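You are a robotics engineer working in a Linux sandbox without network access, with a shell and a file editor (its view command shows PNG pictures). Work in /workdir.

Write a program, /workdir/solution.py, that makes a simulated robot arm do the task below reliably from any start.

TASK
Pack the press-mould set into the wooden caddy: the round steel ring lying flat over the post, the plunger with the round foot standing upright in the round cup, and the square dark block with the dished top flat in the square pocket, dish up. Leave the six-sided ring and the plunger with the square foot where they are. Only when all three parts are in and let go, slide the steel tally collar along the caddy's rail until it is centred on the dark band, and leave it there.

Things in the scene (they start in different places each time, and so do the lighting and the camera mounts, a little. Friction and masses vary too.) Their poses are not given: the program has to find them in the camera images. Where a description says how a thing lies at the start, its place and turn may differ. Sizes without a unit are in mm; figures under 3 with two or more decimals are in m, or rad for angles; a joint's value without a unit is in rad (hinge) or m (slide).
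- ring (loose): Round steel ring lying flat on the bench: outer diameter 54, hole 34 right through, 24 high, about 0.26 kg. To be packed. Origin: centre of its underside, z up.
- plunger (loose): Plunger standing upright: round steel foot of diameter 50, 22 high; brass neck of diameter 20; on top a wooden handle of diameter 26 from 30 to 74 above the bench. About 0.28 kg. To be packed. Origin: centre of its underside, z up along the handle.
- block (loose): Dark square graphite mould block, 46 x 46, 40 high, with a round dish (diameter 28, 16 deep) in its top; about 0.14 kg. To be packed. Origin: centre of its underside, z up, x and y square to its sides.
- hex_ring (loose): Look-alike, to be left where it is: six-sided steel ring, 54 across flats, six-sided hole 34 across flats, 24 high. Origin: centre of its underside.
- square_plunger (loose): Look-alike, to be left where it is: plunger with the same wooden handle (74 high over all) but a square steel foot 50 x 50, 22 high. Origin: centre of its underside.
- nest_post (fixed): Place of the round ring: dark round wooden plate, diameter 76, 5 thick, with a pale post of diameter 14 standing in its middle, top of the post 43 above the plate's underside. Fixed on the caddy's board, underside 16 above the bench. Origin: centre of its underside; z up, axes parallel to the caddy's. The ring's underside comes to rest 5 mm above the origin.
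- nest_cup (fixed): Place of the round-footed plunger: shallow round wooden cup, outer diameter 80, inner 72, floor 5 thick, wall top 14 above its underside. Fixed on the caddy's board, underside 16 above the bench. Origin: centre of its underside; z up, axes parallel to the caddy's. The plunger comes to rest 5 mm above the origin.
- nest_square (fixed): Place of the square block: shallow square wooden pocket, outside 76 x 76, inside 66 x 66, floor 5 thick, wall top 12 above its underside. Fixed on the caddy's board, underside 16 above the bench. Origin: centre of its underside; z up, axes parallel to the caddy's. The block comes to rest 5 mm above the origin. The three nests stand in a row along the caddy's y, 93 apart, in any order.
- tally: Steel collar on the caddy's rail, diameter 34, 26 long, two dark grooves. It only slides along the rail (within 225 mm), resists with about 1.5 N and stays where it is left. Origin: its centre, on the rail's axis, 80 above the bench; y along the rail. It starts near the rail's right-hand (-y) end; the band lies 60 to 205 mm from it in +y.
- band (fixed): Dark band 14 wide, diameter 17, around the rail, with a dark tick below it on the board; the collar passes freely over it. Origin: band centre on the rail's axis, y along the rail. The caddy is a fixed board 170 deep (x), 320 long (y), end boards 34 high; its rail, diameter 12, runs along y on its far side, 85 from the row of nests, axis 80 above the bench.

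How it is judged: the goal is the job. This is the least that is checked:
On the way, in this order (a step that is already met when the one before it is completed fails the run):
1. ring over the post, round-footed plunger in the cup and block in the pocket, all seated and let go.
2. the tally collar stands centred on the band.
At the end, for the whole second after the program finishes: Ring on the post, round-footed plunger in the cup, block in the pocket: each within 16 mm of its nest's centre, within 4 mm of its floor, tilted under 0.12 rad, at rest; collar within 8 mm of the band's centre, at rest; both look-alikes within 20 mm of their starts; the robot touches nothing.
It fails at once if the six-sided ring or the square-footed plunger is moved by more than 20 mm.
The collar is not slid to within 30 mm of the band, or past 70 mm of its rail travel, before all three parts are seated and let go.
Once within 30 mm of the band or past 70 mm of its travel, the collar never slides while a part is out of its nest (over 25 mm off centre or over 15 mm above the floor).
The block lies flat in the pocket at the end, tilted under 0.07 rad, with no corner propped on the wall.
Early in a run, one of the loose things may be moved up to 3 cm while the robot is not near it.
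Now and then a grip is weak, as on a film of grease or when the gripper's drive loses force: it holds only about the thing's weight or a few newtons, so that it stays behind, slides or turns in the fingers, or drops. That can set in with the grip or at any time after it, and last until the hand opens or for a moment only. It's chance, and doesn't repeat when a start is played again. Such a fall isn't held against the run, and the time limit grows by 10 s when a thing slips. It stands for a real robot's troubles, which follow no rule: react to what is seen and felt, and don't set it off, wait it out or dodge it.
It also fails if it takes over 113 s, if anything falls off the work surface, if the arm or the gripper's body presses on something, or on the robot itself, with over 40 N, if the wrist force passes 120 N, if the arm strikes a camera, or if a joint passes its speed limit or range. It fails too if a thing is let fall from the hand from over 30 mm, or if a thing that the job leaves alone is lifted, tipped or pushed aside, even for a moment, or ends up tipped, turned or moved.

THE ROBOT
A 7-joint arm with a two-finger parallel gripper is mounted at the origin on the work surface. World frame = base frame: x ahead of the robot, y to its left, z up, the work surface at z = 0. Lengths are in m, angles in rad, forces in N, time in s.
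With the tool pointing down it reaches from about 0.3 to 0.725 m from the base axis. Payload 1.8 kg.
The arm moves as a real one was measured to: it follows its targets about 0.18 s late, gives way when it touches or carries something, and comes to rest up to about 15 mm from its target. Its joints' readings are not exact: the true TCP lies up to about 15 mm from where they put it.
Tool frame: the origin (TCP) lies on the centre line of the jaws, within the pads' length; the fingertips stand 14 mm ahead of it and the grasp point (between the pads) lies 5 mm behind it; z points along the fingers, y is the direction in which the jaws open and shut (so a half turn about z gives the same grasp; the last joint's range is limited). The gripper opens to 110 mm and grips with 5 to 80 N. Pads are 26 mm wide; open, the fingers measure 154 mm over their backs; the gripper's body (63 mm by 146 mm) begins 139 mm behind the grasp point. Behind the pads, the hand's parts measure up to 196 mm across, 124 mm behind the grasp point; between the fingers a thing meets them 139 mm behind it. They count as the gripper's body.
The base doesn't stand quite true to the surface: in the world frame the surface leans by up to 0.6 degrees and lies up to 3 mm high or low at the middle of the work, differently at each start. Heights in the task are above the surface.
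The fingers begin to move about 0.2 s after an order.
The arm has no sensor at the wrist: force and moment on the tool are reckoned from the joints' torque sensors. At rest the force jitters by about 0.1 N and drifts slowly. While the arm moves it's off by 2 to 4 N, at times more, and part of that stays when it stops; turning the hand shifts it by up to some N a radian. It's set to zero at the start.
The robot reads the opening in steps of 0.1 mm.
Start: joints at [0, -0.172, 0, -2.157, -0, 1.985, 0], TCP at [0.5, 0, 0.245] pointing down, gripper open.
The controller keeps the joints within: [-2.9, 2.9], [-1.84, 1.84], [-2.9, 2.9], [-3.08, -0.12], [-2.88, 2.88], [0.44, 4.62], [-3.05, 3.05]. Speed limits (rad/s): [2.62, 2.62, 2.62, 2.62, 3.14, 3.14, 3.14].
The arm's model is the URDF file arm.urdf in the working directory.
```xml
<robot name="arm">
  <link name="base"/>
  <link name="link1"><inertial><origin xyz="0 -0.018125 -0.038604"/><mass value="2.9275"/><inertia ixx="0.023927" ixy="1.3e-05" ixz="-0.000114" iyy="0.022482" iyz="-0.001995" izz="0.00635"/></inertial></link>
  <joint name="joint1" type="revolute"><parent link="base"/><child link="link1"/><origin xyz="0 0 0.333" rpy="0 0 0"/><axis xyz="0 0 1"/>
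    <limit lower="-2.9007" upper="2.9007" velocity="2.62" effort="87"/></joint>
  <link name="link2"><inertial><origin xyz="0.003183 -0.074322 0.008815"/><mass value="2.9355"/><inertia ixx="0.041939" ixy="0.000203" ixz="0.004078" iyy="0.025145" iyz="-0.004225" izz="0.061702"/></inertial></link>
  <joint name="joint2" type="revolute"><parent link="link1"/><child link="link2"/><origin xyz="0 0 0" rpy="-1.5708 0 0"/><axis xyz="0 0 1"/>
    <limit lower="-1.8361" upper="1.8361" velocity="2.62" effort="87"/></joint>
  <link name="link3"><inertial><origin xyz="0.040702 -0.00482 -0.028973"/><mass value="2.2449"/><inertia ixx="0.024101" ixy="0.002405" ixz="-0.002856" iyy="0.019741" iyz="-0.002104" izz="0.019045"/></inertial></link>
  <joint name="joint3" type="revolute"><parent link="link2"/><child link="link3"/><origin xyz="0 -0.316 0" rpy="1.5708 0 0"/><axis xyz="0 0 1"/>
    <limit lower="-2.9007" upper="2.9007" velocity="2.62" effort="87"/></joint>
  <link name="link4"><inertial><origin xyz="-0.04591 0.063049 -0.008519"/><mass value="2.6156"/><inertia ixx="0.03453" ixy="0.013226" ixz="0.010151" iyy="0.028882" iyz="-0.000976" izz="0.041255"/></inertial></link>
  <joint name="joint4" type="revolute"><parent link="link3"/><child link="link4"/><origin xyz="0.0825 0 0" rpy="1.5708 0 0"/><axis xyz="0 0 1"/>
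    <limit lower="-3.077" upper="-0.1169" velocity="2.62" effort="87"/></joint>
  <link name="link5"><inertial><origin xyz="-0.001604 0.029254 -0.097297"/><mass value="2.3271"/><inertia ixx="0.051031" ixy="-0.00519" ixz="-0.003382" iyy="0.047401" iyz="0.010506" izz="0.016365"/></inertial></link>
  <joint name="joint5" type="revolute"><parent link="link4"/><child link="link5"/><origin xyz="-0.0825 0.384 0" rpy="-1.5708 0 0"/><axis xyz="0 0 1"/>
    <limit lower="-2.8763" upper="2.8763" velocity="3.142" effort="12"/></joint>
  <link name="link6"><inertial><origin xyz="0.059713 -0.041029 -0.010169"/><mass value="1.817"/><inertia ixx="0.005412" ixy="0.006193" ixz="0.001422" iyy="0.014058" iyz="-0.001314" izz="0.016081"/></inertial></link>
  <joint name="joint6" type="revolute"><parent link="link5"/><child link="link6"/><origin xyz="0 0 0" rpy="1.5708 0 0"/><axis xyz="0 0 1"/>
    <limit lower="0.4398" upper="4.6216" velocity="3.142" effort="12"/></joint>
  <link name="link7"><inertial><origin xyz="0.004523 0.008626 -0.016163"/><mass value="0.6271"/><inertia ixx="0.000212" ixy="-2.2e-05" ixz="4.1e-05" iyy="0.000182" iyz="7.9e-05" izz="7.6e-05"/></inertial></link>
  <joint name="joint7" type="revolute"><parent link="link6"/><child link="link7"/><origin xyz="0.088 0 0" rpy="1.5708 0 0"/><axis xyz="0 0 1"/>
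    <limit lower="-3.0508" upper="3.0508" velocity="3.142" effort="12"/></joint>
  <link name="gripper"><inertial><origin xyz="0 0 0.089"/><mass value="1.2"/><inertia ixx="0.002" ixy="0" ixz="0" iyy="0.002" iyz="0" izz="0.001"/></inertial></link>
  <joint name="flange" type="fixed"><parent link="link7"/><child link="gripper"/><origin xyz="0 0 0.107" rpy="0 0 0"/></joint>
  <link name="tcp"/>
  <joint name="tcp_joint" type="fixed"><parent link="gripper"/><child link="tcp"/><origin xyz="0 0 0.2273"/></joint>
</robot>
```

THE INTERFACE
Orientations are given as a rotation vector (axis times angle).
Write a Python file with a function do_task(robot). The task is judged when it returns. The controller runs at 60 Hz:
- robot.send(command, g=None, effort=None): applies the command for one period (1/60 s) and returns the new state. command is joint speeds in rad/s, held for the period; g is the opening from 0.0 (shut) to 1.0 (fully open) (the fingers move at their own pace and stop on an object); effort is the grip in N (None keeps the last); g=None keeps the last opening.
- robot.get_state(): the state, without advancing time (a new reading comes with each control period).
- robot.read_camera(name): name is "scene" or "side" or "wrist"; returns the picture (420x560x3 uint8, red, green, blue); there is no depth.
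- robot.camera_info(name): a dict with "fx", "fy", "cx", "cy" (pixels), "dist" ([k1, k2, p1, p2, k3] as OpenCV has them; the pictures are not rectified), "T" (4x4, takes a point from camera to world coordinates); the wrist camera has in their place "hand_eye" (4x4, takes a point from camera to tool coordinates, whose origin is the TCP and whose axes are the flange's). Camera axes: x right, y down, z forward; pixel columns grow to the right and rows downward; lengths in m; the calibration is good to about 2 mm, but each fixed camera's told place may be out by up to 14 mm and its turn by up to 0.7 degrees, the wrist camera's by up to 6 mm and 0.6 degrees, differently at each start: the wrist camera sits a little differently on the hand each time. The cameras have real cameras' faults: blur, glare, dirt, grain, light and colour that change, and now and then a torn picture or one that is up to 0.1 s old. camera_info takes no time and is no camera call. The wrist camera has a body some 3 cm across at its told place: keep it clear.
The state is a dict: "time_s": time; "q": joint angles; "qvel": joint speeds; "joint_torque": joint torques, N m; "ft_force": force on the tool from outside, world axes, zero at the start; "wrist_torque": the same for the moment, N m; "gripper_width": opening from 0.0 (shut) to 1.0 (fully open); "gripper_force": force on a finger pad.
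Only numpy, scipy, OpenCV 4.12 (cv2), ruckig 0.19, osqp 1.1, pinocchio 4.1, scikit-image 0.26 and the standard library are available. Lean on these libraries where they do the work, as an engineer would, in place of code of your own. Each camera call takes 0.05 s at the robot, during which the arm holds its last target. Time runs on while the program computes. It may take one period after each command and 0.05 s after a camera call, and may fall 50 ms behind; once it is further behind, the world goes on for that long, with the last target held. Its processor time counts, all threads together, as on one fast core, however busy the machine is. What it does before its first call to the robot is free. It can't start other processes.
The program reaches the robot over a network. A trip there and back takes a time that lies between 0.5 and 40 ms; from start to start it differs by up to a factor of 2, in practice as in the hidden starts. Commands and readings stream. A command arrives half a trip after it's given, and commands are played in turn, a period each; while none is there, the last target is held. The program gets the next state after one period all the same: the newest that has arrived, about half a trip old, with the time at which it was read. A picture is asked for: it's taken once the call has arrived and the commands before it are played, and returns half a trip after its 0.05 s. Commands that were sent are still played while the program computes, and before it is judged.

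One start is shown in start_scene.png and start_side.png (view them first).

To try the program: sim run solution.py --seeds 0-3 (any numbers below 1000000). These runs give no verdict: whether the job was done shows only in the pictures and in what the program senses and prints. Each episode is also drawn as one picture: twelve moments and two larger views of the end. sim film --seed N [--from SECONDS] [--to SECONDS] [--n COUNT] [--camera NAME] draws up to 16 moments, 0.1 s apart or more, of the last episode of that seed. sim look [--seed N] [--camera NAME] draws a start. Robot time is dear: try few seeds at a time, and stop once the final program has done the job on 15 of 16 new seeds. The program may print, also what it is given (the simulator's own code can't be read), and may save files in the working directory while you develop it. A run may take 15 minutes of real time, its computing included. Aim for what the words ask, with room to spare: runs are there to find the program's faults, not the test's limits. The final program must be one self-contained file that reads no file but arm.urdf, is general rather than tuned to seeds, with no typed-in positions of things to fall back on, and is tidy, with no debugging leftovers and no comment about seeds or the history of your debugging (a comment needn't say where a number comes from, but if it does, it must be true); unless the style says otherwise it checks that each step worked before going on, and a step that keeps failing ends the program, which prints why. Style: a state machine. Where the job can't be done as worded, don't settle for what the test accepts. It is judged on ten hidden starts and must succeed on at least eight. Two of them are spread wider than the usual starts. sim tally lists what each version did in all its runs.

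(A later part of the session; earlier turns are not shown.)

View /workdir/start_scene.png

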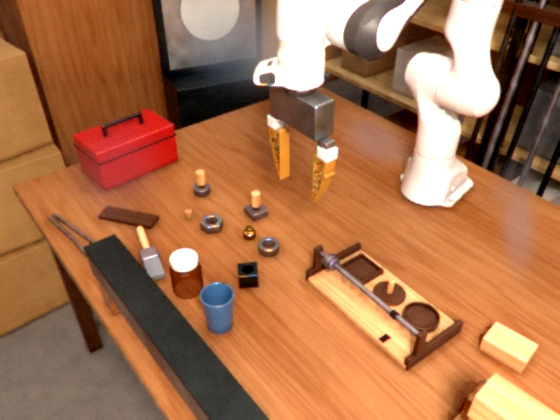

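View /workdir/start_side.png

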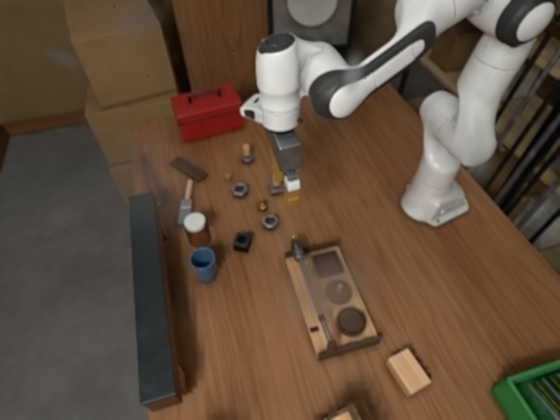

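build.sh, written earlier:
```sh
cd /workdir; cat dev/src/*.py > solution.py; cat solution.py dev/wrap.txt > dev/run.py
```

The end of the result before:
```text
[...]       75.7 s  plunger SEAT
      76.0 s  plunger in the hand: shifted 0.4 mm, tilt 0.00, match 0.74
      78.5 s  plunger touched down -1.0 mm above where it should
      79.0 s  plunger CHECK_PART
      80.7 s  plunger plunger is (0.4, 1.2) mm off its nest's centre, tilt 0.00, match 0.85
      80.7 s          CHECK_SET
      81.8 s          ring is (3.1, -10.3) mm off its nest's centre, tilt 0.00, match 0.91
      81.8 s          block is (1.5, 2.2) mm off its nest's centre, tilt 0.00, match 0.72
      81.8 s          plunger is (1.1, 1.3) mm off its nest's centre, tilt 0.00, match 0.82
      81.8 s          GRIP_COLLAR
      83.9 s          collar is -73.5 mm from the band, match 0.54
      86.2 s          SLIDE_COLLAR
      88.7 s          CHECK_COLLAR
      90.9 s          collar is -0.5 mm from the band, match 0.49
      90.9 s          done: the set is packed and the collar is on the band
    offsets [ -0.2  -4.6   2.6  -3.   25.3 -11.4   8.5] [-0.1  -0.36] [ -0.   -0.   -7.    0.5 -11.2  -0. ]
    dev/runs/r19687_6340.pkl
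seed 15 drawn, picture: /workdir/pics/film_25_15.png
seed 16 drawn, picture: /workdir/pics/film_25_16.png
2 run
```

```bash
cd /workdir; rm dev/inject.py; python3 - <<'EOF'
exec(open('dev/ed.py').read())
between(J,"    def lower_onto(","    def let_go(",'''    def descend(self, height, pace, force):
        """Go down until the height or a push of the given force, and ease off there. Returns whether it was a push."""
        arm, pushed = self.arm, self.arm.pushed(force)
        if self.move_to_height(min(height, arm.goal[2]), pace, lambda: pushed() or self.grip_lost()):
            return False
        arm.hold(0.05)
        arm.yielding = True
        self.move_to_height(arm.pose()[2], Arm.GENTLE)
        arm.yielding = False
        return True

    def lower_onto(self, floor):
        """Lower the held part until it is felt to stand. Returns by how much that was higher than expected."""
        arm, level = self.arm, floor + self.hang()
        if self.descend(level + 0.008, Arm.GENTLE, 8.0):
            self.move_to_height(arm.goal[2] + 0.003, Arm.GENTLE)
        if not self.grip_lost():
            arm.settle(0.0015, 0.25)
            self.descend(level - 0.009, Arm.FEEL, 4.5)
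        return arm.pose()[2] - level

''')
sub(J,"            if off_centre or early > PARTS[name].height - PARTS[name].grip_at:","            if off_centre or arm.pose()[2] - self.hang() > nest[2, 3] + 0.017:")
EOF
sh dev/build.sh; awk 'length>120{print FILENAME":"FNR": "length}' solution.py; wc -l solution.py; sed -n 1,560p solution.py
```

```bash
cd /workdir; sed -n '/^# -* the job/,$p' solution.py
```

```text
solution.py:1364: 121
1552 solution.py
"""Pack the press-mould set into the caddy, then slide the tally collar onto the band.

Everything is found with the wrist camera, by fitting the things' known edges to its pictures.
The job runs as a state machine (class Job). Units are m, rad, N and s.
"""
from collections import Counter, deque
from copy import copy
from dataclasses import dataclass
from enum import Enum, auto
from itertools import permutations

import cv2
import numpy as np
import pinocchio as pin
from ruckig import InputParameter, Ruckig, Trajectory
from scipy.ndimage import median_filter
from scipy.optimize import approx_fprime

cv2.setNumThreads(1)


def rot_z(angle):
    c, s = np.cos(angle), np.sin(angle)
    return np.array([[c, -s, 0.0], [s, c, 0.0], [0.0, 0.0, 1.0]])


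def wrap(angle, period=2 * np.pi):
    return (angle + period / 2) % period - period / 2


def bearing(point):
    return np.arctan2(point[1], point[0])


def frame(position, yaw=0.0):
    pose = np.eye(4)
    pose[:3, :3], pose[:3, 3] = rot_z(yaw), position
    return pose


def twist(motion):
    return pin.exp6(np.asarray(motion, float)).homogeneous


def apply(pose, points):
    return np.asarray(points) @ pose[:3, :3].T + pose[:3, 3]


def yaw_of(pose):
    return np.arctan2(pose[1, 0], pose[0, 0])


def tilt_of(pose):
    return np.arccos(min(1.0, pose[2, 2]))


def apart(pose, other):
    """Level distance between two poses."""
    return np.linalg.norm(pose[:2, 3] - other[:2, 3])


# ---------------------------------------------------------------------------- arm

DT = 1 / 60
MAX_OPENING = 0.110
TIP_AHEAD = 0.014
TOOL_DOWN = np.diag([1.0, -1.0, -1.0])


class Kinematics:
    """The arm's model, with its errors once they are known.

    The errors are: seven offsets of the joint readings; the sag of joints 2 and 4 per N m of their
    load; the base's height over the bench, and its lean about x and y.
    """

    ERROR_SIGMA = np.r_[0.002, [0.012] * 3, [0.02] * 3, 4e-4, 4e-4, 0.003, 0.006, 0.006]

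    def __init__(self):
        self.model = pin.buildModelFromUrdf("arm.urdf")
        self.data = self.model.createData()
        self.tcp, self.flange = self.model.getFrameId("tcp"), self.model.getFrameId("gripper")
        self.set_errors(0 * self.ERROR_SIGMA)

    def set_errors(self, errors):
        self.offsets, self.sag = errors[:7], np.array([0, errors[7], 0, errors[8], 0, 0, 0])
        self.base = twist([0, 0, *errors[9:], 0])

    def tool(self, q):
        load = pin.computeGeneralizedGravity(self.model, self.data, q)
        pin.framesForwardKinematics(self.model, self.data, q + self.offsets + self.sag * load)
        return self.base @ self.data.oMf[self.tcp].homogeneous

    def jacobian(self, q, link):
        return pin.computeFrameJacobian(self.model, self.data, q, link, pin.LOCAL_WORLD_ALIGNED)

    def solve(self, pose, q):
        """Joint readings, next to q and with its third joint, that put the hand at the pose."""
        q, free = q.copy(), [0, 1, 3, 4, 5, 6]
        position, rotation = pose[:3] + [0, 0, TIP_AHEAD], rot_z(pose[3]) @ TOOL_DOWN
        for _ in range(2):
            tool = self.tool(q)
            error = np.r_[position - tool[:3, 3], pin.log3(rotation @ tool[:3, :3].T)]
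            jac = self.jacobian(q, self.tcp)[:, free]
            q[free] += np.linalg.solve(jac.T @ jac + 1e-4 * np.eye(6), jac.T @ error)
        return np.clip(q, self.model.lowerPositionLimit + 0.1, self.model.upperPositionLimit - 0.1)


class Arm:
    """Moves the downward-pointing hand through poses (x, y, z of the fingertips, yaw).

    The arm acts like springs and dampers with dry friction in the joints. Its targets are
    therefore led by what that model needs, and trimmed by feedback on the joint readings.
    """

    JOINT_SPRING = np.array([40.0, 30.0, 50.0, 25.0, 35.0, 25.0, 10.0])
    JOINT_DAMPER = np.array([6.5, 6.3, 5.0, 6.3, 3.0, 3.0, 1.5])
    FLANGE_SPRING = np.array([400.0, 400.0, 400.0, 15.0, 15.0, 15.0])
    FLANGE_DAMPER = np.array([37.0, 37.0, 37.0, 2.0, 2.0, 2.0])
    FRICTION = np.array([0.75, 1.35, 0.68, 1.2, 0.4, 0.38, 0.5])
    ROTOR_INERTIA = 0.12
    DELAY_TICKS = 3
    GAIN_P, GAIN_I, GAIN_D = 1.0, 6.0, 0.08
    TRIM_LIMIT = 0.05
    COMMAND_LIMIT = 2.4
    JOINT_SPEED = np.array([1.4] * 6 + [1.8])
    JOINT_ACCELERATION = np.array([4.0] * 6 + [5.5])
    FAST = (0.45, 1.3)      # speed and acceleration of the hand
    CARRY = (0.32, 0.9)
    NEAR = (0.14, 0.6)
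    GENTLE = (0.08, 0.4)
    FEEL = (0.025, 0.3)

    def __init__(self, robot):
        self.kinematics = Kinematics()
        self.robot = robot
        self.state = robot.get_state()
        self.target = np.array(self.state["q"], float)
        self.q_ref = self.target.copy()
        self.v_ref = np.zeros(7)
        self.trim = np.zeros(7)
        self.past = deque([(self.q_ref, self.v_ref)] * self.DELAY_TICKS, self.DELAY_TICKS)
        self.forces = deque([np.zeros(3)], 6)
        self.goal = np.zeros(4)
        self.goal = self.pose()
        self.opening, self.effort = MAX_OPENING, 20.0
        self.payload = 0.0
        self.yielding = False     # while the hand is held by something, errors are not trimmed away

    @property
    def time(self):
        return self.state["time_s"]

    @property
    def width(self):
        return self.state["gripper_width"] * MAX_OPENING

    @property
    def force(self):
        return np.mean(self.forces, axis=0)

    def tool(self):
        return self.kinematics.tool(np.asarray(self.state["q"]))

    def pose(self):
        tool = self.tool()
        yaw = self.goal[3] + wrap(yaw_of(tool) - self.goal[3])
        return np.r_[apply(tool, [0, 0, TIP_AHEAD]), yaw]

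    def _tick(self, pose=None):
        """One control period: towards a pose, or with the joint targets held if there is none."""
        kinematics, command, v_ref = self.kinematics, np.zeros(7), np.zeros(7)
        if pose is not None:
            q_ref = kinematics.solve(pose, self.q_ref)
            v_ref = (q_ref - self.q_ref) / DT
            a_ref = np.clip((v_ref - self.v_ref) / DT, -8, 8)
            self.q_ref, self.goal = q_ref, pose
            error = self.past[0][0] - self.state["q"]
            v_error = self.past[0][1] - self.state["qvel"]
            jac = kinematics.jacobian(q_ref, kinematics.flange)
            spring = np.diag(self.JOINT_SPRING) + jac.T * self.FLANGE_SPRING @ jac
            damper = np.diag(self.JOINT_DAMPER) + jac.T * self.FLANGE_DAMPER @ jac
            inertia = pin.crba(kinematics.model, kinematics.data, q_ref) + self.ROTOR_INERTIA * np.eye(7)
            torque = (damper @ v_ref + inertia @ a_ref + jac[2] * 9.81 * self.payload
                      + 0.8 * self.FRICTION * np.tanh(v_ref / 0.02 + error / 0.004))
            learning = 0 if self.yielding else self.GAIN_I * DT / (1 + (np.abs(self.past[0][1]).max() / 0.25) ** 2)
            self.trim = np.clip(self.trim + learning * np.clip(error, -0.01, 0.01), -self.TRIM_LIMIT, self.TRIM_LIMIT)
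            target = (q_ref + np.linalg.solve(spring, torque) + self.trim
                      + self.GAIN_P * error + self.GAIN_D * v_error)
            command = (target - self.target) / DT
            command /= max(1, np.abs(command).max() / self.COMMAND_LIMIT)
        self.v_ref = v_ref
        self.past.append((self.q_ref, v_ref))
        self.target = self.target + command * DT
        self.state = self.robot.send(command, self.opening / MAX_OPENING, self.effort)
        self.forces.append(np.asarray(self.state["ft_force"]))

    def move(self, pose, pace=FAST, stop_if=None):
        """Straight move. Returns False if stop_if() came true on the way, after braking."""
        step = np.array(pose, float) - self.goal
        joints = [self.q_ref]
        for share in np.linspace(0, 1, 13):
            joints.append(self.kinematics.solve(self.goal + step * share, joints[-1]))
        spans = np.r_[np.linalg.norm(step[:3]), 12 * np.abs(np.diff(joints[1:], axis=0)).max(axis=0)] + 1e-5
        plan = InputParameter(1)
        plan.target_position = [1.0]
        plan.max_velocity = [min(np.r_[pace[0], self.JOINT_SPEED] / spans)]
        plan.max_acceleration = [min(np.r_[pace[1], self.JOINT_ACCELERATION] / spans)]
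        plan.max_jerk = [8 * plan.max_acceleration[0]]
        path, start = Trajectory(1), self.goal
        Ruckig(1).calculate(plan, path)
        for t in np.arange(DT, path.duration + DT, DT):
            share, rate, _ = path.at_time(min(t, path.duration))
            self._tick(start + step * share[0])
            if stop_if is not None and stop_if():
                ticks = int(rate[0] / plan.max_acceleration[0] / 2 / DT)
                for left in range(ticks, 0, -1):
                    self._tick(self.goal + step * rate[0] * DT * left / (ticks + 1))
                return False
        return True

    def settle(self, tolerance=0.001, timeout=0.8):
        """Servo on the goal until the hand is there and still."""
        for tick in range(int(timeout / DT)):
            self._tick(self.goal)
            off = np.linalg.norm(self.pose()[:3] - self.goal[:3])
            if tick >= self.DELAY_TICKS and off < tolerance and np.abs(self.state["qvel"]).max() < 0.02:
                return

    def hold(self, seconds):
        for _ in range(round(seconds / DT)):
            self._tick()

    def rest(self):
        """Hold the targets until the arm has been still for longer than a picture may be old."""
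        still = 0
        for _ in range(40):
            self._tick()
            still = still + 1 if np.abs(self.state["qvel"]).max() < 0.01 else 0
            if still >= 6:
                return

    def adopt(self, errors):
        """Blend the model's errors in; the hand comes upright over its goal meanwhile."""
        for share in (1 - np.cos(np.linspace(0, np.pi, 24))) / 2:
            self.kinematics.set_errors(share * errors)
            self._tick(self.goal)

    def pushed(self, limit):
        """A test for move(): has the upward force on the hand grown by more than the limit since now?"""
        before = self.force[2]
        return lambda: self.force[2] - before > limit

    def set_jaws(self, opening, effort=None):
        self.opening = float(np.clip(opening, 0, MAX_OPENING))
        self.effort = self.effort if effort is None else effort

    def await_jaws(self):
        self.hold(0.3)
        for _ in range(20):
            before = self.width
            self.hold(0.07)
            if abs(self.width - before) < 0.0003:
                return


# ---------------------------------------------------------------------------- shapes

def sample_lines(lines, spacing):
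    """Points along straight lines, and the lines' directions at them."""
    points, tangents = [], []
    for start, end in np.asarray(lines, float):
        length = np.linalg.norm(end - start)
        count = max(1, round(length / spacing))
        points.append(start + np.outer((np.arange(count) + 0.5) / count, end - start))
        tangents.append(np.tile((end - start) / length, (count, 1)))
    return np.vstack(points), np.vstack(tangents)


class Prism:
    """A prism or cylinder, given in mm. One that is not solid is only its top outline (a hole's rim)."""

    def __init__(self, sides, across, low, high, at=(0, 0, 0), along_y=False, solid=True):
        self.round, self.solid = sides == 0, solid
        count = sides or 4 * round(2 + across / 8)
        angles = 2 * np.pi * (np.arange(count) + 0.5) / count
        half = np.broadcast_to(across, 2) / 2000
        self.corners = np.c_[np.cos(angles), np.sin(angles)] * half / (1 if self.round else np.cos(np.pi / count))
        self.radius, self.low, self.high = half[0], low / 1000, high / 1000
        self.pose = frame(np.array(at) / 1000)
        if along_y:
            self.pose[:3, :3] = [[1, 0, 0], [0, 0, 1], [0, -1, 0]]

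    def outline(self, height):
        return apply(self.pose, np.c_[self.corners, np.full(len(self.corners), height)])

    def vertices(self):
        return np.vstack([self.outline(self.low), self.outline(self.high)])

    def edges(self):
        """The edges that do not depend on where the prism is seen from."""
        lines = []
        for height in (self.low, self.high) if self.solid else (self.high,):
            ring = self.outline(height)
            lines += zip(ring, np.roll(ring, -1, axis=0))
        return lines

    def flanks(self, eye):
        """The two lengthwise lines that bound a solid prism as seen from the eye."""
        eye = apply(np.linalg.inv(self.pose), eye)[:2]
        if not self.solid or np.linalg.norm(eye) < 2 * self.radius or self.high - self.low < 0.013:
            return []
        rays = self.corners - eye
        sideways = (rays @ [-eye[1], eye[0]]) / (rays @ -eye)
        low, high = self.outline(self.low), self.outline(self.high)
        return [(low[i], high[i]) for i in (sideways.argmin(), sideways.argmax())]

    def faces(self):
        """Outward normals and offsets of the faces."""
        sides = np.roll(self.corners, -1, axis=0) - self.corners
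        normals = np.c_[sides[:, 1], -sides[:, 0], np.zeros(len(sides))] / np.linalg.norm(sides, axis=1)[:, None]
        offsets = np.r_[np.sum(normals[:, :2] * self.corners, axis=1), self.high, -self.low]
        normals = np.vstack([normals, [0, 0, 1], [0, 0, -1]]) @ self.pose[:3, :3].T
        return normals, offsets + normals @ self.pose[:3, 3]


class Shape:
    """A rigid thing as the camera sees it: the edges of its prisms, and any further lines.

    levels are the heights of the outlines to search for. tone is (height, least, most): the bounds
    on the log brightness of the middle of its top, taken against the picture's median.
    """

    def __init__(self, prisms=(), lines=(), spacing=0.004, symmetry=None, levels=(), tone=None):
        self.solids = [prism for prism in prisms if prism.solid]
        self.spacing, self.symmetry, self.levels, self.tone = spacing, symmetry, levels, tone
        self.points, self.tangents = sample_lines([e for prism in prisms for e in prism.edges()] + list(lines), spacing)
        if self.solids:
            self.vertices = np.vstack([prism.vertices() for prism in self.solids])
            faces = [prism.faces() for prism in self.solids]
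            self.normals, self.offsets = (np.concatenate(part) for part in zip(*faces))
            self.first_face = np.cumsum([0] + [len(offsets) for _, offsets in faces[:-1]])

    def hides(self, points, eye):
        """Which points lie behind one of the solids, seen from the eye (all in the shape's frame)."""
        room = self.offsets - 0.0004 - points @ self.normals.T
        closing = (eye - points) @ self.normals.T + 1e-12
        crossing = room / closing
        enter = np.maximum.reduceat(np.where(closing < 0, crossing, 0), self.first_face, axis=1)
        leave = np.minimum.reduceat(np.where(closing > 0, crossing, 1), self.first_face, axis=1)
        return (np.maximum(enter, 0) < leave).any(axis=1)

    def seen_from(self, eye):
        """Points and tangents of the edges that the shape does not hide itself."""
        points, tangents = self.points, self.tangents
        if not self.solids:
            return points, tangents
        flanks = [line for prism in self.solids for line in prism.flanks(eye)]
        if flanks:
            more_points, more_tangents = sample_lines(flanks, self.spacing)
            points, tangents = np.vstack([points, more_points]), np.vstack([tangents, more_tangents])
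        shown = ~self.hides(points, eye)
        return points[shown], tangents[shown]


# Chamfered rims look up to 1 mm narrower than the things are.
HANDLE, DISH_RIM = Prism(0, 25.5, 30, 74), Prism(0, 28, 0, 40, solid=False)
HOLE_TONE, HANDLE_TONE, DISH_TONE = (0.024, -9, 0.1), (0.074, -0.15, 9), (0.040, -9, -0.25)
SHAPES = {
    "ring": Shape([Prism(0, 53, 0, 24), Prism(0, 34, 0, 24, solid=False)], levels=[0.024], tone=HOLE_TONE),
    "hex_ring": Shape([Prism(6, 54, 0, 24), Prism(6, 34, 0, 24, solid=False)],
                      symmetry=np.pi / 3, levels=[0.024], tone=HOLE_TONE),
    "plunger": Shape([Prism(0, 49, 0, 22), HANDLE], levels=[0.022, 0.074], tone=HANDLE_TONE),
    "square_plunger": Shape([Prism(4, 49.3, 0, 22), HANDLE],
                            symmetry=np.pi / 2, levels=[0.022, 0.074], tone=HANDLE_TONE),
    "block": Shape([Prism(4, 46, 0, 40), DISH_RIM], symmetry=np.pi / 2, levels=[0.040], tone=DISH_TONE),
}
DISH = Shape([DISH_RIM])


@dataclass(frozen=True)
class Part:
    """How a part is gripped."""
    width: float      # between the jaws
    grip_at: float    # height of the fingertips above its underside
    height: float
    mass: float


PARTS = {"ring": Part(0.054, 0.007, 0.024, 0.26),
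         "block": Part(0.046, 0.014, 0.040, 0.14),
         "plunger": Part(0.026, 0.036, 0.074, 0.28)}

# The caddy's frame: on the bench, under the middle of the row of nests.
NEST_PITCH, NEST_FLOOR = 0.093, 0.021
RAIL_X, RAIL_Z = 0.085, 0.080


def caddy_shape(order):
    """The caddy, with the nests of the given parts in the order of its y axis."""
    prisms = [Prism(4, (170, 296), 0, 16, at=(32, 0, 0)), Prism(0, 12, -148, 148, at=(85, 0, 80), along_y=True)]
    for y in (-154, 154):
        prisms += [Prism(4, (170, 12), 0, 34, at=(32, y, 0)), Prism(4, (24, 12), 34, 92, at=(85, y, 0))]
    for part, y in zip(order, (-93, 0, 93)):
        at = (0, y, 16)
        prisms += {"ring": [Prism(0, 76, 0, 5, at), Prism(0, 14, 5, 43, at)],
                   "plunger": [Prism(0, 80, 0, 14, at), Prism(0, 72, 0, 14, at, solid=False)],
                   "block": [Prism(4, 76, 0, 12, at), Prism(4, 66, 0, 12, at, solid=False)]}[part]
    return Shape(prisms, spacing=0.007, levels=[0.024])


CADDIES = {order: caddy_shape(order) for order in permutations(PARTS)}
ANY_CADDY = caddy_shape(("plunger",) * 3)
COLLAR = Shape([Prism(0, 32.5, -12.5, 12.5, along_y=True)]
               + [Prism(0, 34.5, 0, y, along_y=True, solid=False) for y in (-8.2, -5.8, 5.8, 8.2)])
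BAND = Shape([Prism(0, 17, -7, 7, along_y=True)], spacing=0.002,
             lines=[((0.007, y, -0.064), (0.029, y, -0.064)) for y in (-0.007, 0.007)])


def finger_outline(side, opening):
    """Corners of one finger and its carriage in the tool frame."""
    return np.array([(x, side * (opening / 2 + out), z) for x, out, z in
                     [(sign * 0.013, out, z) for sign in (-1, 1)
                      for out, z in ((0, 0.014), (0.002, 0.014), (0.024, -0.04), (0, -0.125), (0.046, -0.125))]])


def finger_shape(opening):
    """Those edges of the fingers' gripping faces that the wrist camera sees against the bench."""
    lines = []
    for y in (-opening / 2 - 0.0005, opening / 2 + 0.0005):
        lines += [((-0.013, y, TIP_AHEAD), (0.013, y, TIP_AHEAD)), ((-0.013, y, TIP_AHEAD), (-0.013, y, -0.07))]
    return Shape(lines=lines, spacing=0.002)


# ---------------------------------------------------------------------------- vision

EDGE_FLOOR = 0.035       # contrast per pixel at which an edge counts half
OPPONENT = np.array([[0.33, 0.34, 0.33], [0.9, 0, -0.9], [-0.5, 1.0, -0.5]], np.float32)


def edge_field(colour):
    """Per pixel: the edge's strength, and its direction as a doubled angle (cos, sin) times that strength."""
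    gx, gy = cv2.Sobel(colour, -1, 1, 0, scale=1 / 8), cv2.Sobel(colour, -1, 0, 1, scale=1 / 8)
    xx, xy, yy = (cv2.transform(product, np.ones((1, 3))) for product in (gx * gx, gx * gy, gy * gy))
    return cv2.merge([xx + yy, xx - yy, 2 * xy])


def lookup(image, pixels):
    return cv2.remap(image, pixels.astype(np.float32), None, cv2.INTER_LINEAR)


def correlate(directions, cells, normals):
    """For every shift of the cells (row, column): how well the edge directions agree with the normals (x, y) there."""
    half = np.ceil(np.abs(cells).max(axis=0)).astype(int)
    kernel, (nx, ny) = np.zeros((*(2 * half + 1), 2), np.float32), normals.T
    np.add.at(kernel, tuple((cells + half).round().astype(int).T), np.c_[nx * nx - ny * ny, 2 * nx * ny])
    return sum(cv2.filter2D(directions[..., k], -1, kernel[..., k], borderType=cv2.BORDER_CONSTANT) for k in (0, 1))


class Camera:
    def __init__(self, info):
        self.matrix = np.array([[info["fx"], 0, info["cx"]], [0, info["fy"], info["cy"]], [0, 0, 1.0]])
        self.hand_eye = np.array(info["hand_eye"], float)
        self.maps = cv2.initUndistortRectifyMap(self.matrix, np.array(info["dist"], float), None, self.matrix,
                                                (560, 420), cv2.CV_16SC2)


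class View:
    """A wrist picture, as log brightness and two colour contrasts, with the pose it was taken from."""

    def __init__(self, camera, picture, q, tool, opening):
        self.camera, self.picture, self.q, self.opening = camera, picture, q, opening
        straight = cv2.remap(picture, *camera.maps, cv2.INTER_LINEAR, borderMode=cv2.BORDER_REPLICATE)
        smooth = cv2.GaussianBlur(straight.astype(np.float32), (0, 0), 0.7)
        self.colour = cv2.transform(cv2.log(smooth + 20), OPPONENT)
        self.edges = edge_field(self.colour)
        self.brightness = np.median(self.colour[:230:4, ::4, 0])
        self.place(tool)

    def place(self, tool):
        """Set where the tool was, and leave the hand out of the picture."""
        self.tool, self.pose = tool, tool @ self.camera.hand_eye
        self.projection = self.camera.matrix @ np.linalg.inv(self.pose)[:3]
        self.clear = np.zeros((420, 560), np.uint8)
        self.clear[4:350, 4:-4] = 1
        for side in (-1, 1):
            self.mask(apply(tool, finger_outline(side, self.opening)))

    def project(self, points):
        rays = points @ self.projection[:, :3].T + self.projection[:, 3]
        return rays[..., :2] / rays[..., 2:]

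    def point_at(self, pixel, height):
        """The point at the given height that the pixel shows."""
        ray = self.pose[:3, :3] @ np.linalg.solve(self.camera.matrix, [*pixel, 1])
        return self.pose[:3, 3] + ray * (height - self.pose[2, 3]) / ray[2]

    def without(self, things):
        """A copy that leaves out the given (shape, pose) pairs."""
        view = copy(self)
        view.clear = self.clear.copy()
        for shape, pose in things:
            for prism in shape.solids:
                view.mask(apply(pose, prism.vertices()))
        return view

    def mask(self, points):
        """Leave out the part of the picture that the points span."""
        hull = cv2.convexHull(self.project(points).round().astype(np.int32))
        cv2.fillConvexPoly(self.clear, hull, 0)
        cv2.polylines(self.clear, [hull], True, 0, 6)

    def shows(self, pixels):
        u, v = np.clip(pixels.round().astype(int), 0, [559, 419]).T
        return self.clear[v, u] > 0

    def outline(self, shape, pose, masked=True):
        """The shape's edge points in sight (in its frame), their pixels and normals, and the share in sight."""
        points, tangents = shape.seen_from(apply(np.linalg.inv(pose), self.pose[:3, 3]))
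        pixels = self.project(apply(pose, points))
        along = self.project(apply(pose, points + 1e-3 * tangents)) - pixels
        normals = along[:, ::-1] * [1, -1] / (np.linalg.norm(along, axis=1)[:, None] + 1e-9)
        shown = self.shows(pixels) | (not masked)
        return points[shown], pixels[shown], normals[shown], shown.mean()

    def profiles(self, pixels, normals, steps):
        """Along each normal: the squared contrast in its direction, and the squared contrast in all."""
        field_ = lookup(self.edges, pixels[:, None] + normals[:, None] * steps[:, None])
        nx, ny = normals.T[:, :, None]
        return field_[..., 1] * (nx * nx - ny * ny) + field_[..., 2] * 2 * nx * ny, field_[..., 0]

    def match(self, shape, pose):
        """How well the picture's edges bear the pose out (0 to 1), and the share of the shape in sight."""
        _, pixels, normals, share = self.outline(shape, pose)
        if len(pixels) < 8:
            return 0.0, 0.0
        aligned, total = self.profiles(pixels, normals, np.array([-0.7, 0, 0.7]))
        return float((aligned / (total + EDGE_FLOOR ** 2)).max(axis=1).mean()), share

    def flatten(self, image, grid, height):
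        """The image as it falls on a level plane, on the grid's cells."""
        to_world = np.array([[0, grid.cell, grid.low[0]], [grid.cell, 0, grid.low[1]], [0, 0, height], [0, 0, 1]])
        return cv2.warpPerspective(image, self.projection @ to_world, grid.size[::-1],
                                   flags=cv2.INTER_LINEAR | cv2.WARP_INVERSE_MAP)

    def tone(self, shape, pose):
        """Log brightness of the middle of the shape's top against the picture's median."""
        spots = [(x, y, shape.tone[0]) for x in (-0.006, 0, 0.006) for y in (-0.006, 0, 0.006)]
        return np.median(lookup(self.colour, self.project(apply(pose, spots))[None])[..., 0]) - self.brightness

    def tone_fits(self, shape, pose):
        return shape.tone[1] < self.tone(shape, pose) < shape.tone[2]

    def oddness(self):
        """Per pixel, from 0 to 1: how likely it is a thing. Edges across the grain bound it, and it is no shadow."""
        small = cv2.resize(self.colour[:350], (40, 25), interpolation=cv2.INTER_AREA)
        usable = cv2.resize(self.clear[:350] * np.float32(1), (40, 25), interpolation=cv2.INTER_AREA) > 0.9
        small[~usable] = np.median(small[usable], axis=0)
        bench = cv2.resize(median_filter(small, (11, 11, 1)), (560, 350))
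        bench = cv2.copyMakeBorder(bench, 0, 70, 0, 0, cv2.BORDER_REPLICATE)
```

```text
# ---------------------------------------------------------------------------- the job

# Poses of the hand from which the camera takes in the arm's reach: its left, its right, and all of it again.
LEFT_SWEEP = [(0.41, 0.22, 0.30, 0.0)]
RIGHT_SWEEP = [(0.60, 0.00, 0.28, 0.0), (0.37, -0.03, 0.28, 0.0), (0.33, -0.28, 0.28, -0.6), (0.53, -0.29, 0.28, -0.5)]
SECOND_SWEEP = [(0.40, -0.42, 0.26, -0.8), (0.32, -0.15, 0.24, -0.4), (0.52, -0.14, 0.24, -0.2),
                (0.55, 0.20, 0.28, 0.3), (0.31, 0.20, 0.28, 0.2)]
TRAVEL_HEIGHT = 0.14
GRIP_FORCE, COLLAR_FORCE = 40.0, 20.0
MAX_FAILURES = 5
MAX_TILT_IN_HAND = 0.22
FLAT_SIGMA, PROPPED_SIGMA = (0.003, 0.003, 0.001, 0, 0, 0.1), (0.004, 0.004, 0.004, 0.1, 0.1, 0.1)
FIRM_SIGMA, SLID_SIGMA = (0.002, 0.001, 0.001, 0, 0, 0.01), (0.004, 0.001, 0.007, 0.01, 0.15, 0.02)


class State(Enum):
    FIND_CADDY = auto()
    FIND_PARTS = auto()
    CALIBRATE = auto()
    FIND_COLLAR = auto()
    CHOOSE_PART = auto()
    LOCATE = auto()
    SEARCH = auto()
    GRASP = auto()
    LIFT = auto()
    CHECK_GRIP = auto()
    CARRY = auto()
    SEAT = auto()
    SET_DOWN = auto()
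    CHECK_PART = auto()
    CHECK_SET = auto()
    GRIP_COLLAR = auto()
    SLIDE_COLLAR = auto()
    CHECK_COLLAR = auto()
    DONE = auto()


class Job:
    """The state machine: each state is the method of its name, which returns the next state."""

    def __init__(self, robot):
        self.robot, self.arm, self.world = robot, Arm(robot), World()
        self.camera = Camera(robot.camera_info("wrist"))
        self.failures = Counter()
        self.views, self.caddy_views, self.sightings = [], [], []
        self.to_pack = list(PARTS)
        self.strayed = set()  # parts that have been in the hand, and so may lean or lie on the caddy
        self.name = None      # the part being worked on
        self.held = None      # its pose in the tool frame while it is gripped
        self.firm_width = None
        self.plan = self.route = self.caddy_here = None

    def run(self):
        state = State.FIND_CADDY
        try:
            while state is not State.DONE:
                self.say(state.name)
                state = getattr(self, state.name.lower())()
            self.say("done: the set is packed and the collar is on the band")
        except Trouble as trouble:
            self.say(f"giving up in {state.name}: {trouble}")
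        self.arm.hold(0.1)

    def say(self, text):
        print(f"{self.arm.time:6.1f} s  {self.name or '':8}{text}")

    def failed(self, step, why, next_state):
        """Count a failed step. Gives the state that tries again, unless the step keeps failing."""
        self.say(why)
        self.failures[step, self.name] += 1
        if self.failures[step, self.name] >= MAX_FAILURES:
            raise Trouble(f"{why} ({MAX_FAILURES} times)")
        return next_state

    # -- looking and moving

    def look(self):
        self.arm.rest()
        pictures = [self.robot.read_camera("wrist") for _ in range(2)]
        first, second = (cv2.resize(picture, (70, 105), interpolation=cv2.INTER_AREA) for picture in pictures)
        if cv2.absdiff(first, second).mean(axis=(1, 2)).max() > 8:      # one is torn: a third outvotes it
            picture = np.sort(pictures + [self.robot.read_camera("wrist")], axis=0)[1]
        else:
            picture = cv2.addWeighted(pictures[0], 0.5, pictures[1], 0.5, 0)
        return View(self.camera, picture, np.array(self.arm.state["q"]), self.arm.tool(), self.arm.width)

    def look_from(self, pose):
        self.rise()
        self.arm.set_jaws(MAX_OPENING)
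        self.arm.move(pose)
        self.arm.settle(0.003, 0.15)
        return self.look()

    def look_at(self, point, yaw, height=TRAVEL_HEIGHT):
        """Look from a little behind the point, so that the fingers don't hide what is beside it."""
        back = 0.02 + 0.15 * height
        place = np.asarray(point[:2]) - back * np.array([np.cos(yaw), np.sin(yaw)])
        place *= np.clip(np.linalg.norm(place), INNER_REACH, OUTER_REACH) / np.linalg.norm(place)
        return self.look_from([*place, height, yaw])

    def look_at_caddy(self, turn=0.0, height=0.22):
        return self.look_at(apply(self.world.caddy, [0.03, 0, 0]), yaw_of(self.world.caddy) + turn, height)

    def move_to_height(self, height, pace, stop_if=None):
        return self.arm.move([*self.arm.goal[:2], height, self.arm.goal[3]], pace, stop_if)

    def rise(self):
        if self.arm.goal[2] < TRAVEL_HEIGHT - 0.015:
            self.move_to_height(TRAVEL_HEIGHT - 0.01, Arm.CARRY)

    def sight_around(self, view, pose, span):
        """Update the loose things that the view shows near the pose. Is the part being worked on among them?"""
        world, name = self.world, self.name
        grid = Grid(pose[:2, 3] - span, pose[:2, 3] + span, 0.0015)
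        seen = {one.name: one for one in sight_things(view, grid, sigma=FLAT_SIGMA).values()
                if one.merit > 0.55 and not world.on_caddy(one.pose)}
        for other, one in seen.items():
            if other != name and other in world.things and apart(one.pose, world.things[other]) < 0.045:
                world.things[other] = one.pose
        found = seen.get(name)
        if found and any(apart(found.pose, other) < 0.035 for _, other in world.loose(but=name)):
            found = None
        score = view.match(found.shape, found.pose)[0] if found else 0.6
        if name in self.strayed:
            leaning = sight_leaning(view.without(world.loose(but=name)), name, pose[:2, 3],
                                    NEST_FLOOR if world.on_caddy(pose) else 0.0)
            if leaning and leaning.merit > score + 0.08:
                found = leaning
        if found is None or name == "block" and view.match(DISH, found.pose)[0] < 0.4:
            return False
        world.things[name] = found.pose
        return True

    def sight_in_nest(self, view, name):
        """Is the part seen seated in its nest?"""
        world, shape = self.world, SHAPES[name]
        caddy = world.caddy_in(view)
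        nest = world.nest(name, caddy)
        grid = Grid(nest[:2, 3] - 0.065, nest[:2, 3] + 0.065, 0.0015)
        guesses = [nest] + [pose for _, pose in Scan(view, grid, NEST_FLOOR).best(shape, 2)]
        pose, score = max((fit_plainest(shape, view, [(guess, FLAT_SIGMA), (guess, PROPPED_SIGMA)], 8)
                           for guess in guesses), key=lambda found: found[1])
        if score < 0.55 or view.match(shape, pose)[1] < 0.5:
            return False
        x, y, _ = 1000 * apply(np.linalg.inv(nest), pose[:3, 3])
        self.say(f"{name} is ({x:.1f}, {y:.1f}) mm off its nest's centre, tilt {tilt_of(pose):.2f}, match {score:.2f}")
        if not world.is_seated(name, pose, caddy):
            return False
        world.things[name] = pose
        return True

    # -- the part in the hand

    def grip_lost(self):
        return self.arm.width < PARTS[self.name].width - 0.010

    def grip_weak(self):
        return self.arm.state["gripper_force"] < 0.8 * GRIP_FORCE

    def slipping(self):
        return self.grip_weak() or abs(self.arm.width - self.firm_width) > 0.0006

    def sight_in_hand(self, view):
        """Update the part's pose in the hand. Returns how far it has shifted there, or None if it is not seen."""
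        shape, expected = SHAPES[self.name], view.tool @ self.held
        trials = [(expected, FIRM_SIGMA), (expected, SLID_SIGMA), (frame([0, 0, -0.014]) @ expected, SLID_SIGMA)]
        pose, score = fit_plainest(shape, view, trials, 20)
        shift = np.abs(apply(pose, shape.vertices) - apply(expected, shape.vertices)).max()
        self.say(f"in the hand: shifted {1000 * shift:.1f} mm, tilt {tilt_of(pose):.2f}, match {score:.2f}")
        if score < 0.45:
            return None
        self.held = np.linalg.inv(view.tool) @ pose
        return shift

    def hang(self):
        """How far the lowest point of the held part is below the fingertips."""
        return max(apply(self.held, SHAPES[self.name].vertices)[:, 2].max() - TIP_AHEAD, 0.0)

    def hand_over(self, point, yaw, height):
        """The hand's pose that has the held part over the point with its underside at the height."""
        offset = rot_z(yaw) @ TOOL_DOWN @ apply(self.held, [0, 0, 0.01])
        return np.r_[point[:2] - offset[:2], height + self.hang(), yaw]

    def descend(self, height, pace, force):
        """Go down until the height or a push of the given force, and ease off there. Returns whether it was a push."""
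        arm, pushed = self.arm, self.arm.pushed(force)
        if self.move_to_height(min(height, arm.goal[2]), pace, lambda: pushed() or self.grip_lost()):
            return False
        arm.hold(0.05)
        arm.yielding = True
        self.move_to_height(arm.pose()[2], Arm.GENTLE)
        arm.yielding = False
        return True

    def lower_onto(self, floor):
        """Lower the held part until it is felt to stand. Returns by how much that was higher than expected."""
        arm, level = self.arm, floor + self.hang()
        if self.descend(level + 0.008, Arm.GENTLE, 8.0):
            self.move_to_height(arm.goal[2] + 0.003, Arm.GENTLE)
        if not self.grip_lost():
            arm.settle(0.0015, 0.25)
            self.descend(level - 0.009, Arm.FEEL, 4.5)
        return arm.pose()[2] - level

    def let_go(self):
        """Open the jaws. From here on the part is taken to be where the hand left it."""
        arm = self.arm
        self.world.things[self.name] = frame([*apply(arm.tool() @ self.held, [0, 0, 0.01])[:2], 0], arm.goal[3])
        arm.set_jaws(PARTS[self.name].width + 2 * JAW_ROOM)
        arm.await_jaws()
        self.held, arm.payload = None, 0.0
        self.strayed.add(self.name)

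    def dropped(self):
        self.let_go()
        over_nest = apart(self.world.things[self.name], self.world.nest(self.name)) < 0.015
        return self.failed("hold", "the part was dropped", State.CHECK_PART if over_nest else State.LOCATE)

    # -- states: finding everything

    def sweep(self, poses):
        views = [self.look_from(pose) for pose in poses]
        self.views += views
        return views

    def find_caddy(self):
        world = self.world
        views = self.sweep(SECOND_SWEEP[2:]) if self.views else self.sweep([self.arm.goal] + LEFT_SWEEP)
        if not world.find_caddy(views):
            return self.failed("caddy", "the caddy is not seen", State.FIND_CADDY)
        self.caddy_views = [self.look_at_caddy(turn, height) for turn, height in ((1.1, 0.2), (0, 0.22), (-1.0, 0.2))]
        self.views += self.caddy_views
        if world.read_nest_order(self.caddy_views) < 0.55:
            return self.failed("caddy", "the nests are not recognised", State.FIND_CADDY)
        return State.FIND_PARTS

    def find_parts(self):
        world, first = self.world, not self.failures["parts", None]
        views = self.sweep(RIGHT_SWEEP if first else SECOND_SWEEP)
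        if first and calibrate_hand_eye(self.camera, self.views) < 0.5:
            self.say("the fingers are hard to see: the camera's told place is used")
        grid = Grid((0.24, -0.62), (0.84, 0.34), 0.002)
        self.sightings += [one for view in views for one in sight_things(view, grid).values()
                           if one.merit > (0.7 if world.on_caddy(one.pose) else 0.52)]
        seen = {one.name for one in world.identify(self.sightings) if one.merit > 0.6 or not first}
        missing = [name for name in (SHAPES if first else PARTS) if name not in seen]
        if missing:
            return self.failed("parts", f"not seen: {', '.join(missing)}", State.FIND_PARTS)
        return State.CALIBRATE

    def calibrate(self):
        world = self.world
        sightings = world.identify(self.sightings) + world.sight_caddy(self.views)
        errors, hand_eye, poses, misfit = adjust_bundle(self.camera, sightings, {"caddy": world.caddy, **world.things})
        if misfit > 1.5:
            return self.failed("parts", "the views do not agree with each other", State.FIND_PARTS)
        self.say(f"the views agree to {misfit:.2f} pixels; the nests are for {', '.join(world.order)}")
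        self.camera.hand_eye, world.caddy, world.things = hand_eye, poses.pop("caddy"), poses
        self.arm.adopt(errors)
        for view in self.views:
            view.place(self.arm.kinematics.tool(view.q))
        return State.FIND_COLLAR

    def find_collar(self):
        world = self.world
        sights = [(view, world.caddy_in(view)) for view in self.caddy_views]
        world.collar_y, collar_match = find_on_rail(COLLAR, sights, -0.135, -0.04)
        world.band_y, band_match = find_on_rail(BAND, sights, world.collar_y + 0.045, 0.135)
        if min(collar_match, band_match) < 0.28:
            self.caddy_views = [self.look_at_caddy(turn, 0.18) for turn in (0.4, -0.4)]
            return self.failed("rail", "the collar or the band is not seen", State.FIND_COLLAR)
        self.say(f"the band is {1000 * (world.band_y - world.collar_y):.1f} mm from the collar, "
                 f"match {band_match:.2f} and {collar_match:.2f}")
        for view in self.views:
            world.note_clutter(view)
        return State.CHOOSE_PART

    # -- states: packing one part

    def choose_part(self):
        """Parts go in the order of PARTS, except that one that is hemmed in waits for the others."""
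        if not self.to_pack:
            self.name = None
            return State.CHECK_SET
        self.name = min(self.to_pack, key=lambda name: max(self.world.plan_grasp(name).risk, 1.0))
        return State.LOCATE

    def locate(self):
        world, name = self.world, self.name
        rough = world.plan_grasp(name, self.arm.goal[3] if name in self.strayed else None).pose
        view = self.look_at(rough, rough[3])
        if not self.sight_around(view, world.things[name], 0.2 if name in self.strayed else 0.13):
            return self.failed("locate", "the part is not where it was thought to be", State.SEARCH)
        world.note_clutter(view, weight=6.0)
        self.plan = world.plan_grasp(name, rough[3])
        self.say(f"to be gripped at {np.round(self.plan.pose, 3)}, tilt {tilt_of(world.things[name]):.2f}, "
                 f"risk {self.plan.risk:.2f}")
        return State.GRASP

    def search(self):
        """Look for the part from higher up: first where it was lost, then all over the bench."""
        lost = self.world.things[self.name][:2, 3]
        places = [(lost, bearing(lost) + turn) for turn in (0.0, 0.9)]
        places += [(np.array(pose[:2]) + [0.07, 0], pose[3]) for pose in LEFT_SWEEP + RIGHT_SWEEP]
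        for point, yaw in places:
            if self.sight_around(self.look_at(point, yaw, 0.24), frame([*point, 0]), 0.25):
                return State.LOCATE
        raise Trouble(f"the {self.name} is nowhere to be seen standing; it may have fallen over")

    def grasp(self):
        arm, part, pose = self.arm, PARTS[self.name], self.plan.pose
        arm.set_jaws(self.plan.opening, GRIP_FORCE)
        arm.move([*pose[:2], TRAVEL_HEIGHT - 0.015, pose[3]], Arm.CARRY)
        arm.settle(0.002, 0.3)
        top = pose[2] - part.grip_at + part.height
        pushed = arm.pushed(7.0)
        if not (self.move_to_height(top + 0.012, Arm.NEAR, pushed) and self.move_to_height(pose[2], Arm.GENTLE, pushed)):
            arm.hold(0.05)
            reached = arm.pose()[2]
            self.say(f"the fingers met something {1000 * (reached - pose[2]):.1f} mm short")
            self.move_to_height(reached + 0.003, Arm.GENTLE)
            if reached > top - 0.011:
                return self.failed("grasp", "the fingers do not get down around the part", State.LOCATE)
        arm.settle(0.001, 0.5)
        arm.set_jaws(0.0)
        arm.await_jaws()
        self.held = self.pose_between_jaws()
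        if not -0.008 < arm.width - part.width < 0.004 or self.grip_weak():
            why = f"the grip feels wrong ({1000 * arm.width:.1f} mm, {arm.state['gripper_force']:.0f} N)"
            self.let_go()
            return self.failed("grasp", why, State.LOCATE)
        return State.LIFT

    def pose_between_jaws(self):
        """The part's pose in the tool frame once the jaws have centred it and squared it up."""
        part, seen = PARTS[self.name], np.linalg.inv(self.arm.tool()) @ self.world.things[self.name]
        middle = np.array([0, 0, (part.grip_at + part.height) / 2])
        x, _, z = apply(seen, middle)
        lean = twist([0, 0, 0, 0, np.arctan2(seen[0, 2], -seen[2, 2]), 0])
        return frame([x, 0, z]) @ twist([0, 0, 0, np.pi, 0, 0]) @ lean @ frame(-middle)

    def lift(self):
        arm = self.arm
        self.route = self.world.plan_route(self.name, arm.goal[:2])
        arm.payload = PARTS[self.name].mass
        self.move_to_height(arm.goal[2] + 0.02, Arm.NEAR, self.grip_weak)
        return State.CHECK_GRIP

    def check_grip(self):
        self.arm.hold(0.1)
        if self.grip_lost():
            return self.dropped()
        if self.grip_weak():
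            return self.failed("hold", "the grip has gone weak", State.SET_DOWN)
        view = self.look()
        shift = self.sight_in_hand(view)
        tolerated = 0.009 + 0.002 * self.failures["hold", self.name]
        if shift is None or shift > tolerated or tilt_of(view.tool @ self.held) > MAX_TILT_IN_HAND:
            return self.failed("hold", "the part has slid or leans in the hand", State.SET_DOWN)
        self.firm_width = self.arm.width
        return State.CARRY

    def carry(self):
        """A slip stops the hand, except on the last leg: a part that falls on the caddy's edge tumbles."""
        arm, seat_yaw = self.arm, self.world.plan_seat_yaw(self.name)
        while self.route:
            stop = self.route[0]
            pose = self.hand_over(stop, arm.goal[3] if len(self.route) > 2 else seat_yaw, stop[2])
            level = abs(pose[2] - arm.goal[2]) < 0.004 or self.move_to_height(pose[2], Arm.CARRY, self.slipping)
            if not (level and arm.move(pose, Arm.CARRY, self.slipping if len(self.route) > 1 else self.grip_lost)):
                self.say("a slip is felt")
                return State.CHECK_GRIP
            self.route.popleft()
        return State.SEAT

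    def seat(self):
        arm, world, name = self.arm, self.world, self.name
        arm.settle(0.002, 0.2)
        view = self.look()
        if self.grip_lost():
            return self.dropped()
        self.sight_in_hand(view)
        world.things[name] = view.tool @ self.held
        if tilt_of(world.things[name]) > MAX_TILT_IN_HAND:
            return self.failed("hold", "the part leans in the hand", State.SET_DOWN)
        nest = world.nest(name, world.caddy_in(view))
        arm.move([*self.hand_over(nest[:3, 3], arm.goal[3], 0)[:2], *arm.goal[2:]], Arm.NEAR)
        arm.settle(0.001, 0.4)
        early = self.lower_onto(nest[2, 3])
        if self.grip_lost():
            return self.dropped()
        self.say(f"touched down {1000 * early:.1f} mm above where it should")
        if early > 0.005:
            view = self.look()
            off_centre = self.sight_in_hand(view) is not None and apart(view.tool @ self.held, nest) > 0.008
            if off_centre or arm.pose()[2] - self.hang() > nest[2, 3] + 0.017:
                self.move_to_height(arm.goal[2] + 0.025, Arm.NEAR)
                return self.failed("seat", "the part stands on the nest's wall or post", State.SEAT)
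        self.let_go()
        return State.CHECK_PART

    def set_down(self):
        """Put a part that is poorly held on the nearest level place, to grip it anew."""
        arm, world, name = self.arm, self.world, self.name
        here, taken_from = arm.tool() @ self.held, world.things[name]
        if apart(here, taken_from) > 0.012 or world.on_caddy(taken_from) or tilt_of(taken_from) > 0.1:
            spot, height = world.plan_set_down(name, here[:2, 3])
            if np.linalg.norm(spot - here[:2, 3]) > 0.005:
                pose = self.hand_over(spot, arm.goal[3], height)
                pose[2] = max(pose[2], arm.goal[2])
                if self.move_to_height(pose[2], Arm.NEAR, self.grip_lost):
                    arm.move(pose, Arm.CARRY, self.grip_lost)
        if not self.grip_lost():
            self.lower_onto(0.0)
        self.let_go()
        return State.LOCATE

    def check_part(self):
        nest, yaw = self.world.nest(self.name)[:3, 3], self.arm.goal[3]
        for turn in (0.0, -0.7 * np.sign(yaw - bearing(nest))):
            if self.sight_in_nest(self.look_at(nest, yaw + turn, TRAVEL_HEIGHT - 0.01), self.name):
                self.to_pack.remove(self.name)
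                return State.CHOOSE_PART
        return self.failed("check", "the part is not seated", State.LOCATE)

    # -- states: the collar

    def check_set(self):
        """Look at all three parts once more. One that is in doubt goes through its own check again."""
        view = self.look_at_caddy(height=0.17)
        for name in PARTS:
            if not self.failures["set", name] and not self.sight_in_nest(view, name):
                self.name, self.to_pack = name, [name]
                return self.failed("set", "the part needs a closer look", State.CHECK_PART)
        return State.GRIP_COLLAR

    def rail_pose(self, along, height):
        """The hand's pose over the rail with its jaws across it."""
        point = apply(self.caddy_here, [RAIL_X, along, height])
        return np.r_[point, yaw_of(self.caddy_here) + np.pi / 2]

    def sight_collar(self, view):
        world = self.world
        self.caddy_here = world.caddy_in(view)
        along, score = find_on_rail(COLLAR, [(view, self.caddy_here)], -0.135, 0.135)
        self.say(f"collar is {1000 * (along - world.band_y):.1f} mm from the band, match {score:.2f}")
        if score > 0.3:
            world.collar_y = along
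        return score > 0.3

    def grip_collar(self):
        arm, world = self.arm, self.world
        self.caddy_here = world.caddy
        above = self.rail_pose(world.collar_y, TRAVEL_HEIGHT)
        if not self.sight_collar(self.look_at(above, above[3], 0.16)):
            return self.failed("collar", "the collar is not seen", State.GRIP_COLLAR)
        arm.set_jaws(0.034 + 2 * JAW_ROOM, COLLAR_FORCE)
        arm.move(self.rail_pose(world.collar_y, RAIL_Z + 0.04), Arm.CARRY)
        arm.settle(0.0015, 0.3)
        if not self.move_to_height(RAIL_Z - 0.013, Arm.GENTLE, arm.pushed(7.0)):
            return self.failed("collar", "the fingers met something on the way down", State.GRIP_COLLAR)
        arm.settle(0.001, 0.5)
        arm.set_jaws(0.0)
        arm.await_jaws()
        if not 0.028 < arm.width < 0.037:
            self.release_collar()
            return self.failed("collar", "the jaws did not close on the collar", State.GRIP_COLLAR)
        return State.SLIDE_COLLAR

    def release_collar(self):
        self.arm.set_jaws(0.034 + 2 * JAW_ROOM)
        self.arm.await_jaws()
        self.arm.yielding = False

    def slide_collar(self):
        arm, world = self.arm, self.world
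        arm.yielding, before = True, arm.force
        axis = self.caddy_here[:3, 1]
        end = arm.pose() + np.r_[axis * (world.band_y - world.collar_y), 0]

        def hindered():
            return np.linalg.norm(arm.force - before) > 25 or arm.width < 0.026

        if arm.move(end, Arm.GENTLE, hindered):
            for _ in range(3):
                arm.settle(0.001, 0.2)
                short = (end - arm.pose())[:3] @ axis
                if abs(short) < 0.001:
                    break
                arm.move(arm.goal + np.r_[axis * short, 0], Arm.GENTLE)
        self.release_collar()
        return State.CHECK_COLLAR

    def check_collar(self):
        world = self.world
        view = self.look_at(apply(world.caddy, [RAIL_X - 0.02, world.band_y, 0]), yaw_of(world.caddy), 0.17)
        if not self.sight_collar(view):
            return self.failed("collar", "the collar is not seen", State.GRIP_COLLAR)
        if abs(world.collar_y - world.band_y) > 0.003:
            return self.failed("collar", "the collar is not centred on the band", State.GRIP_COLLAR)
        return State.DONE


def do_task(robot):
    Job(robot).run()
```

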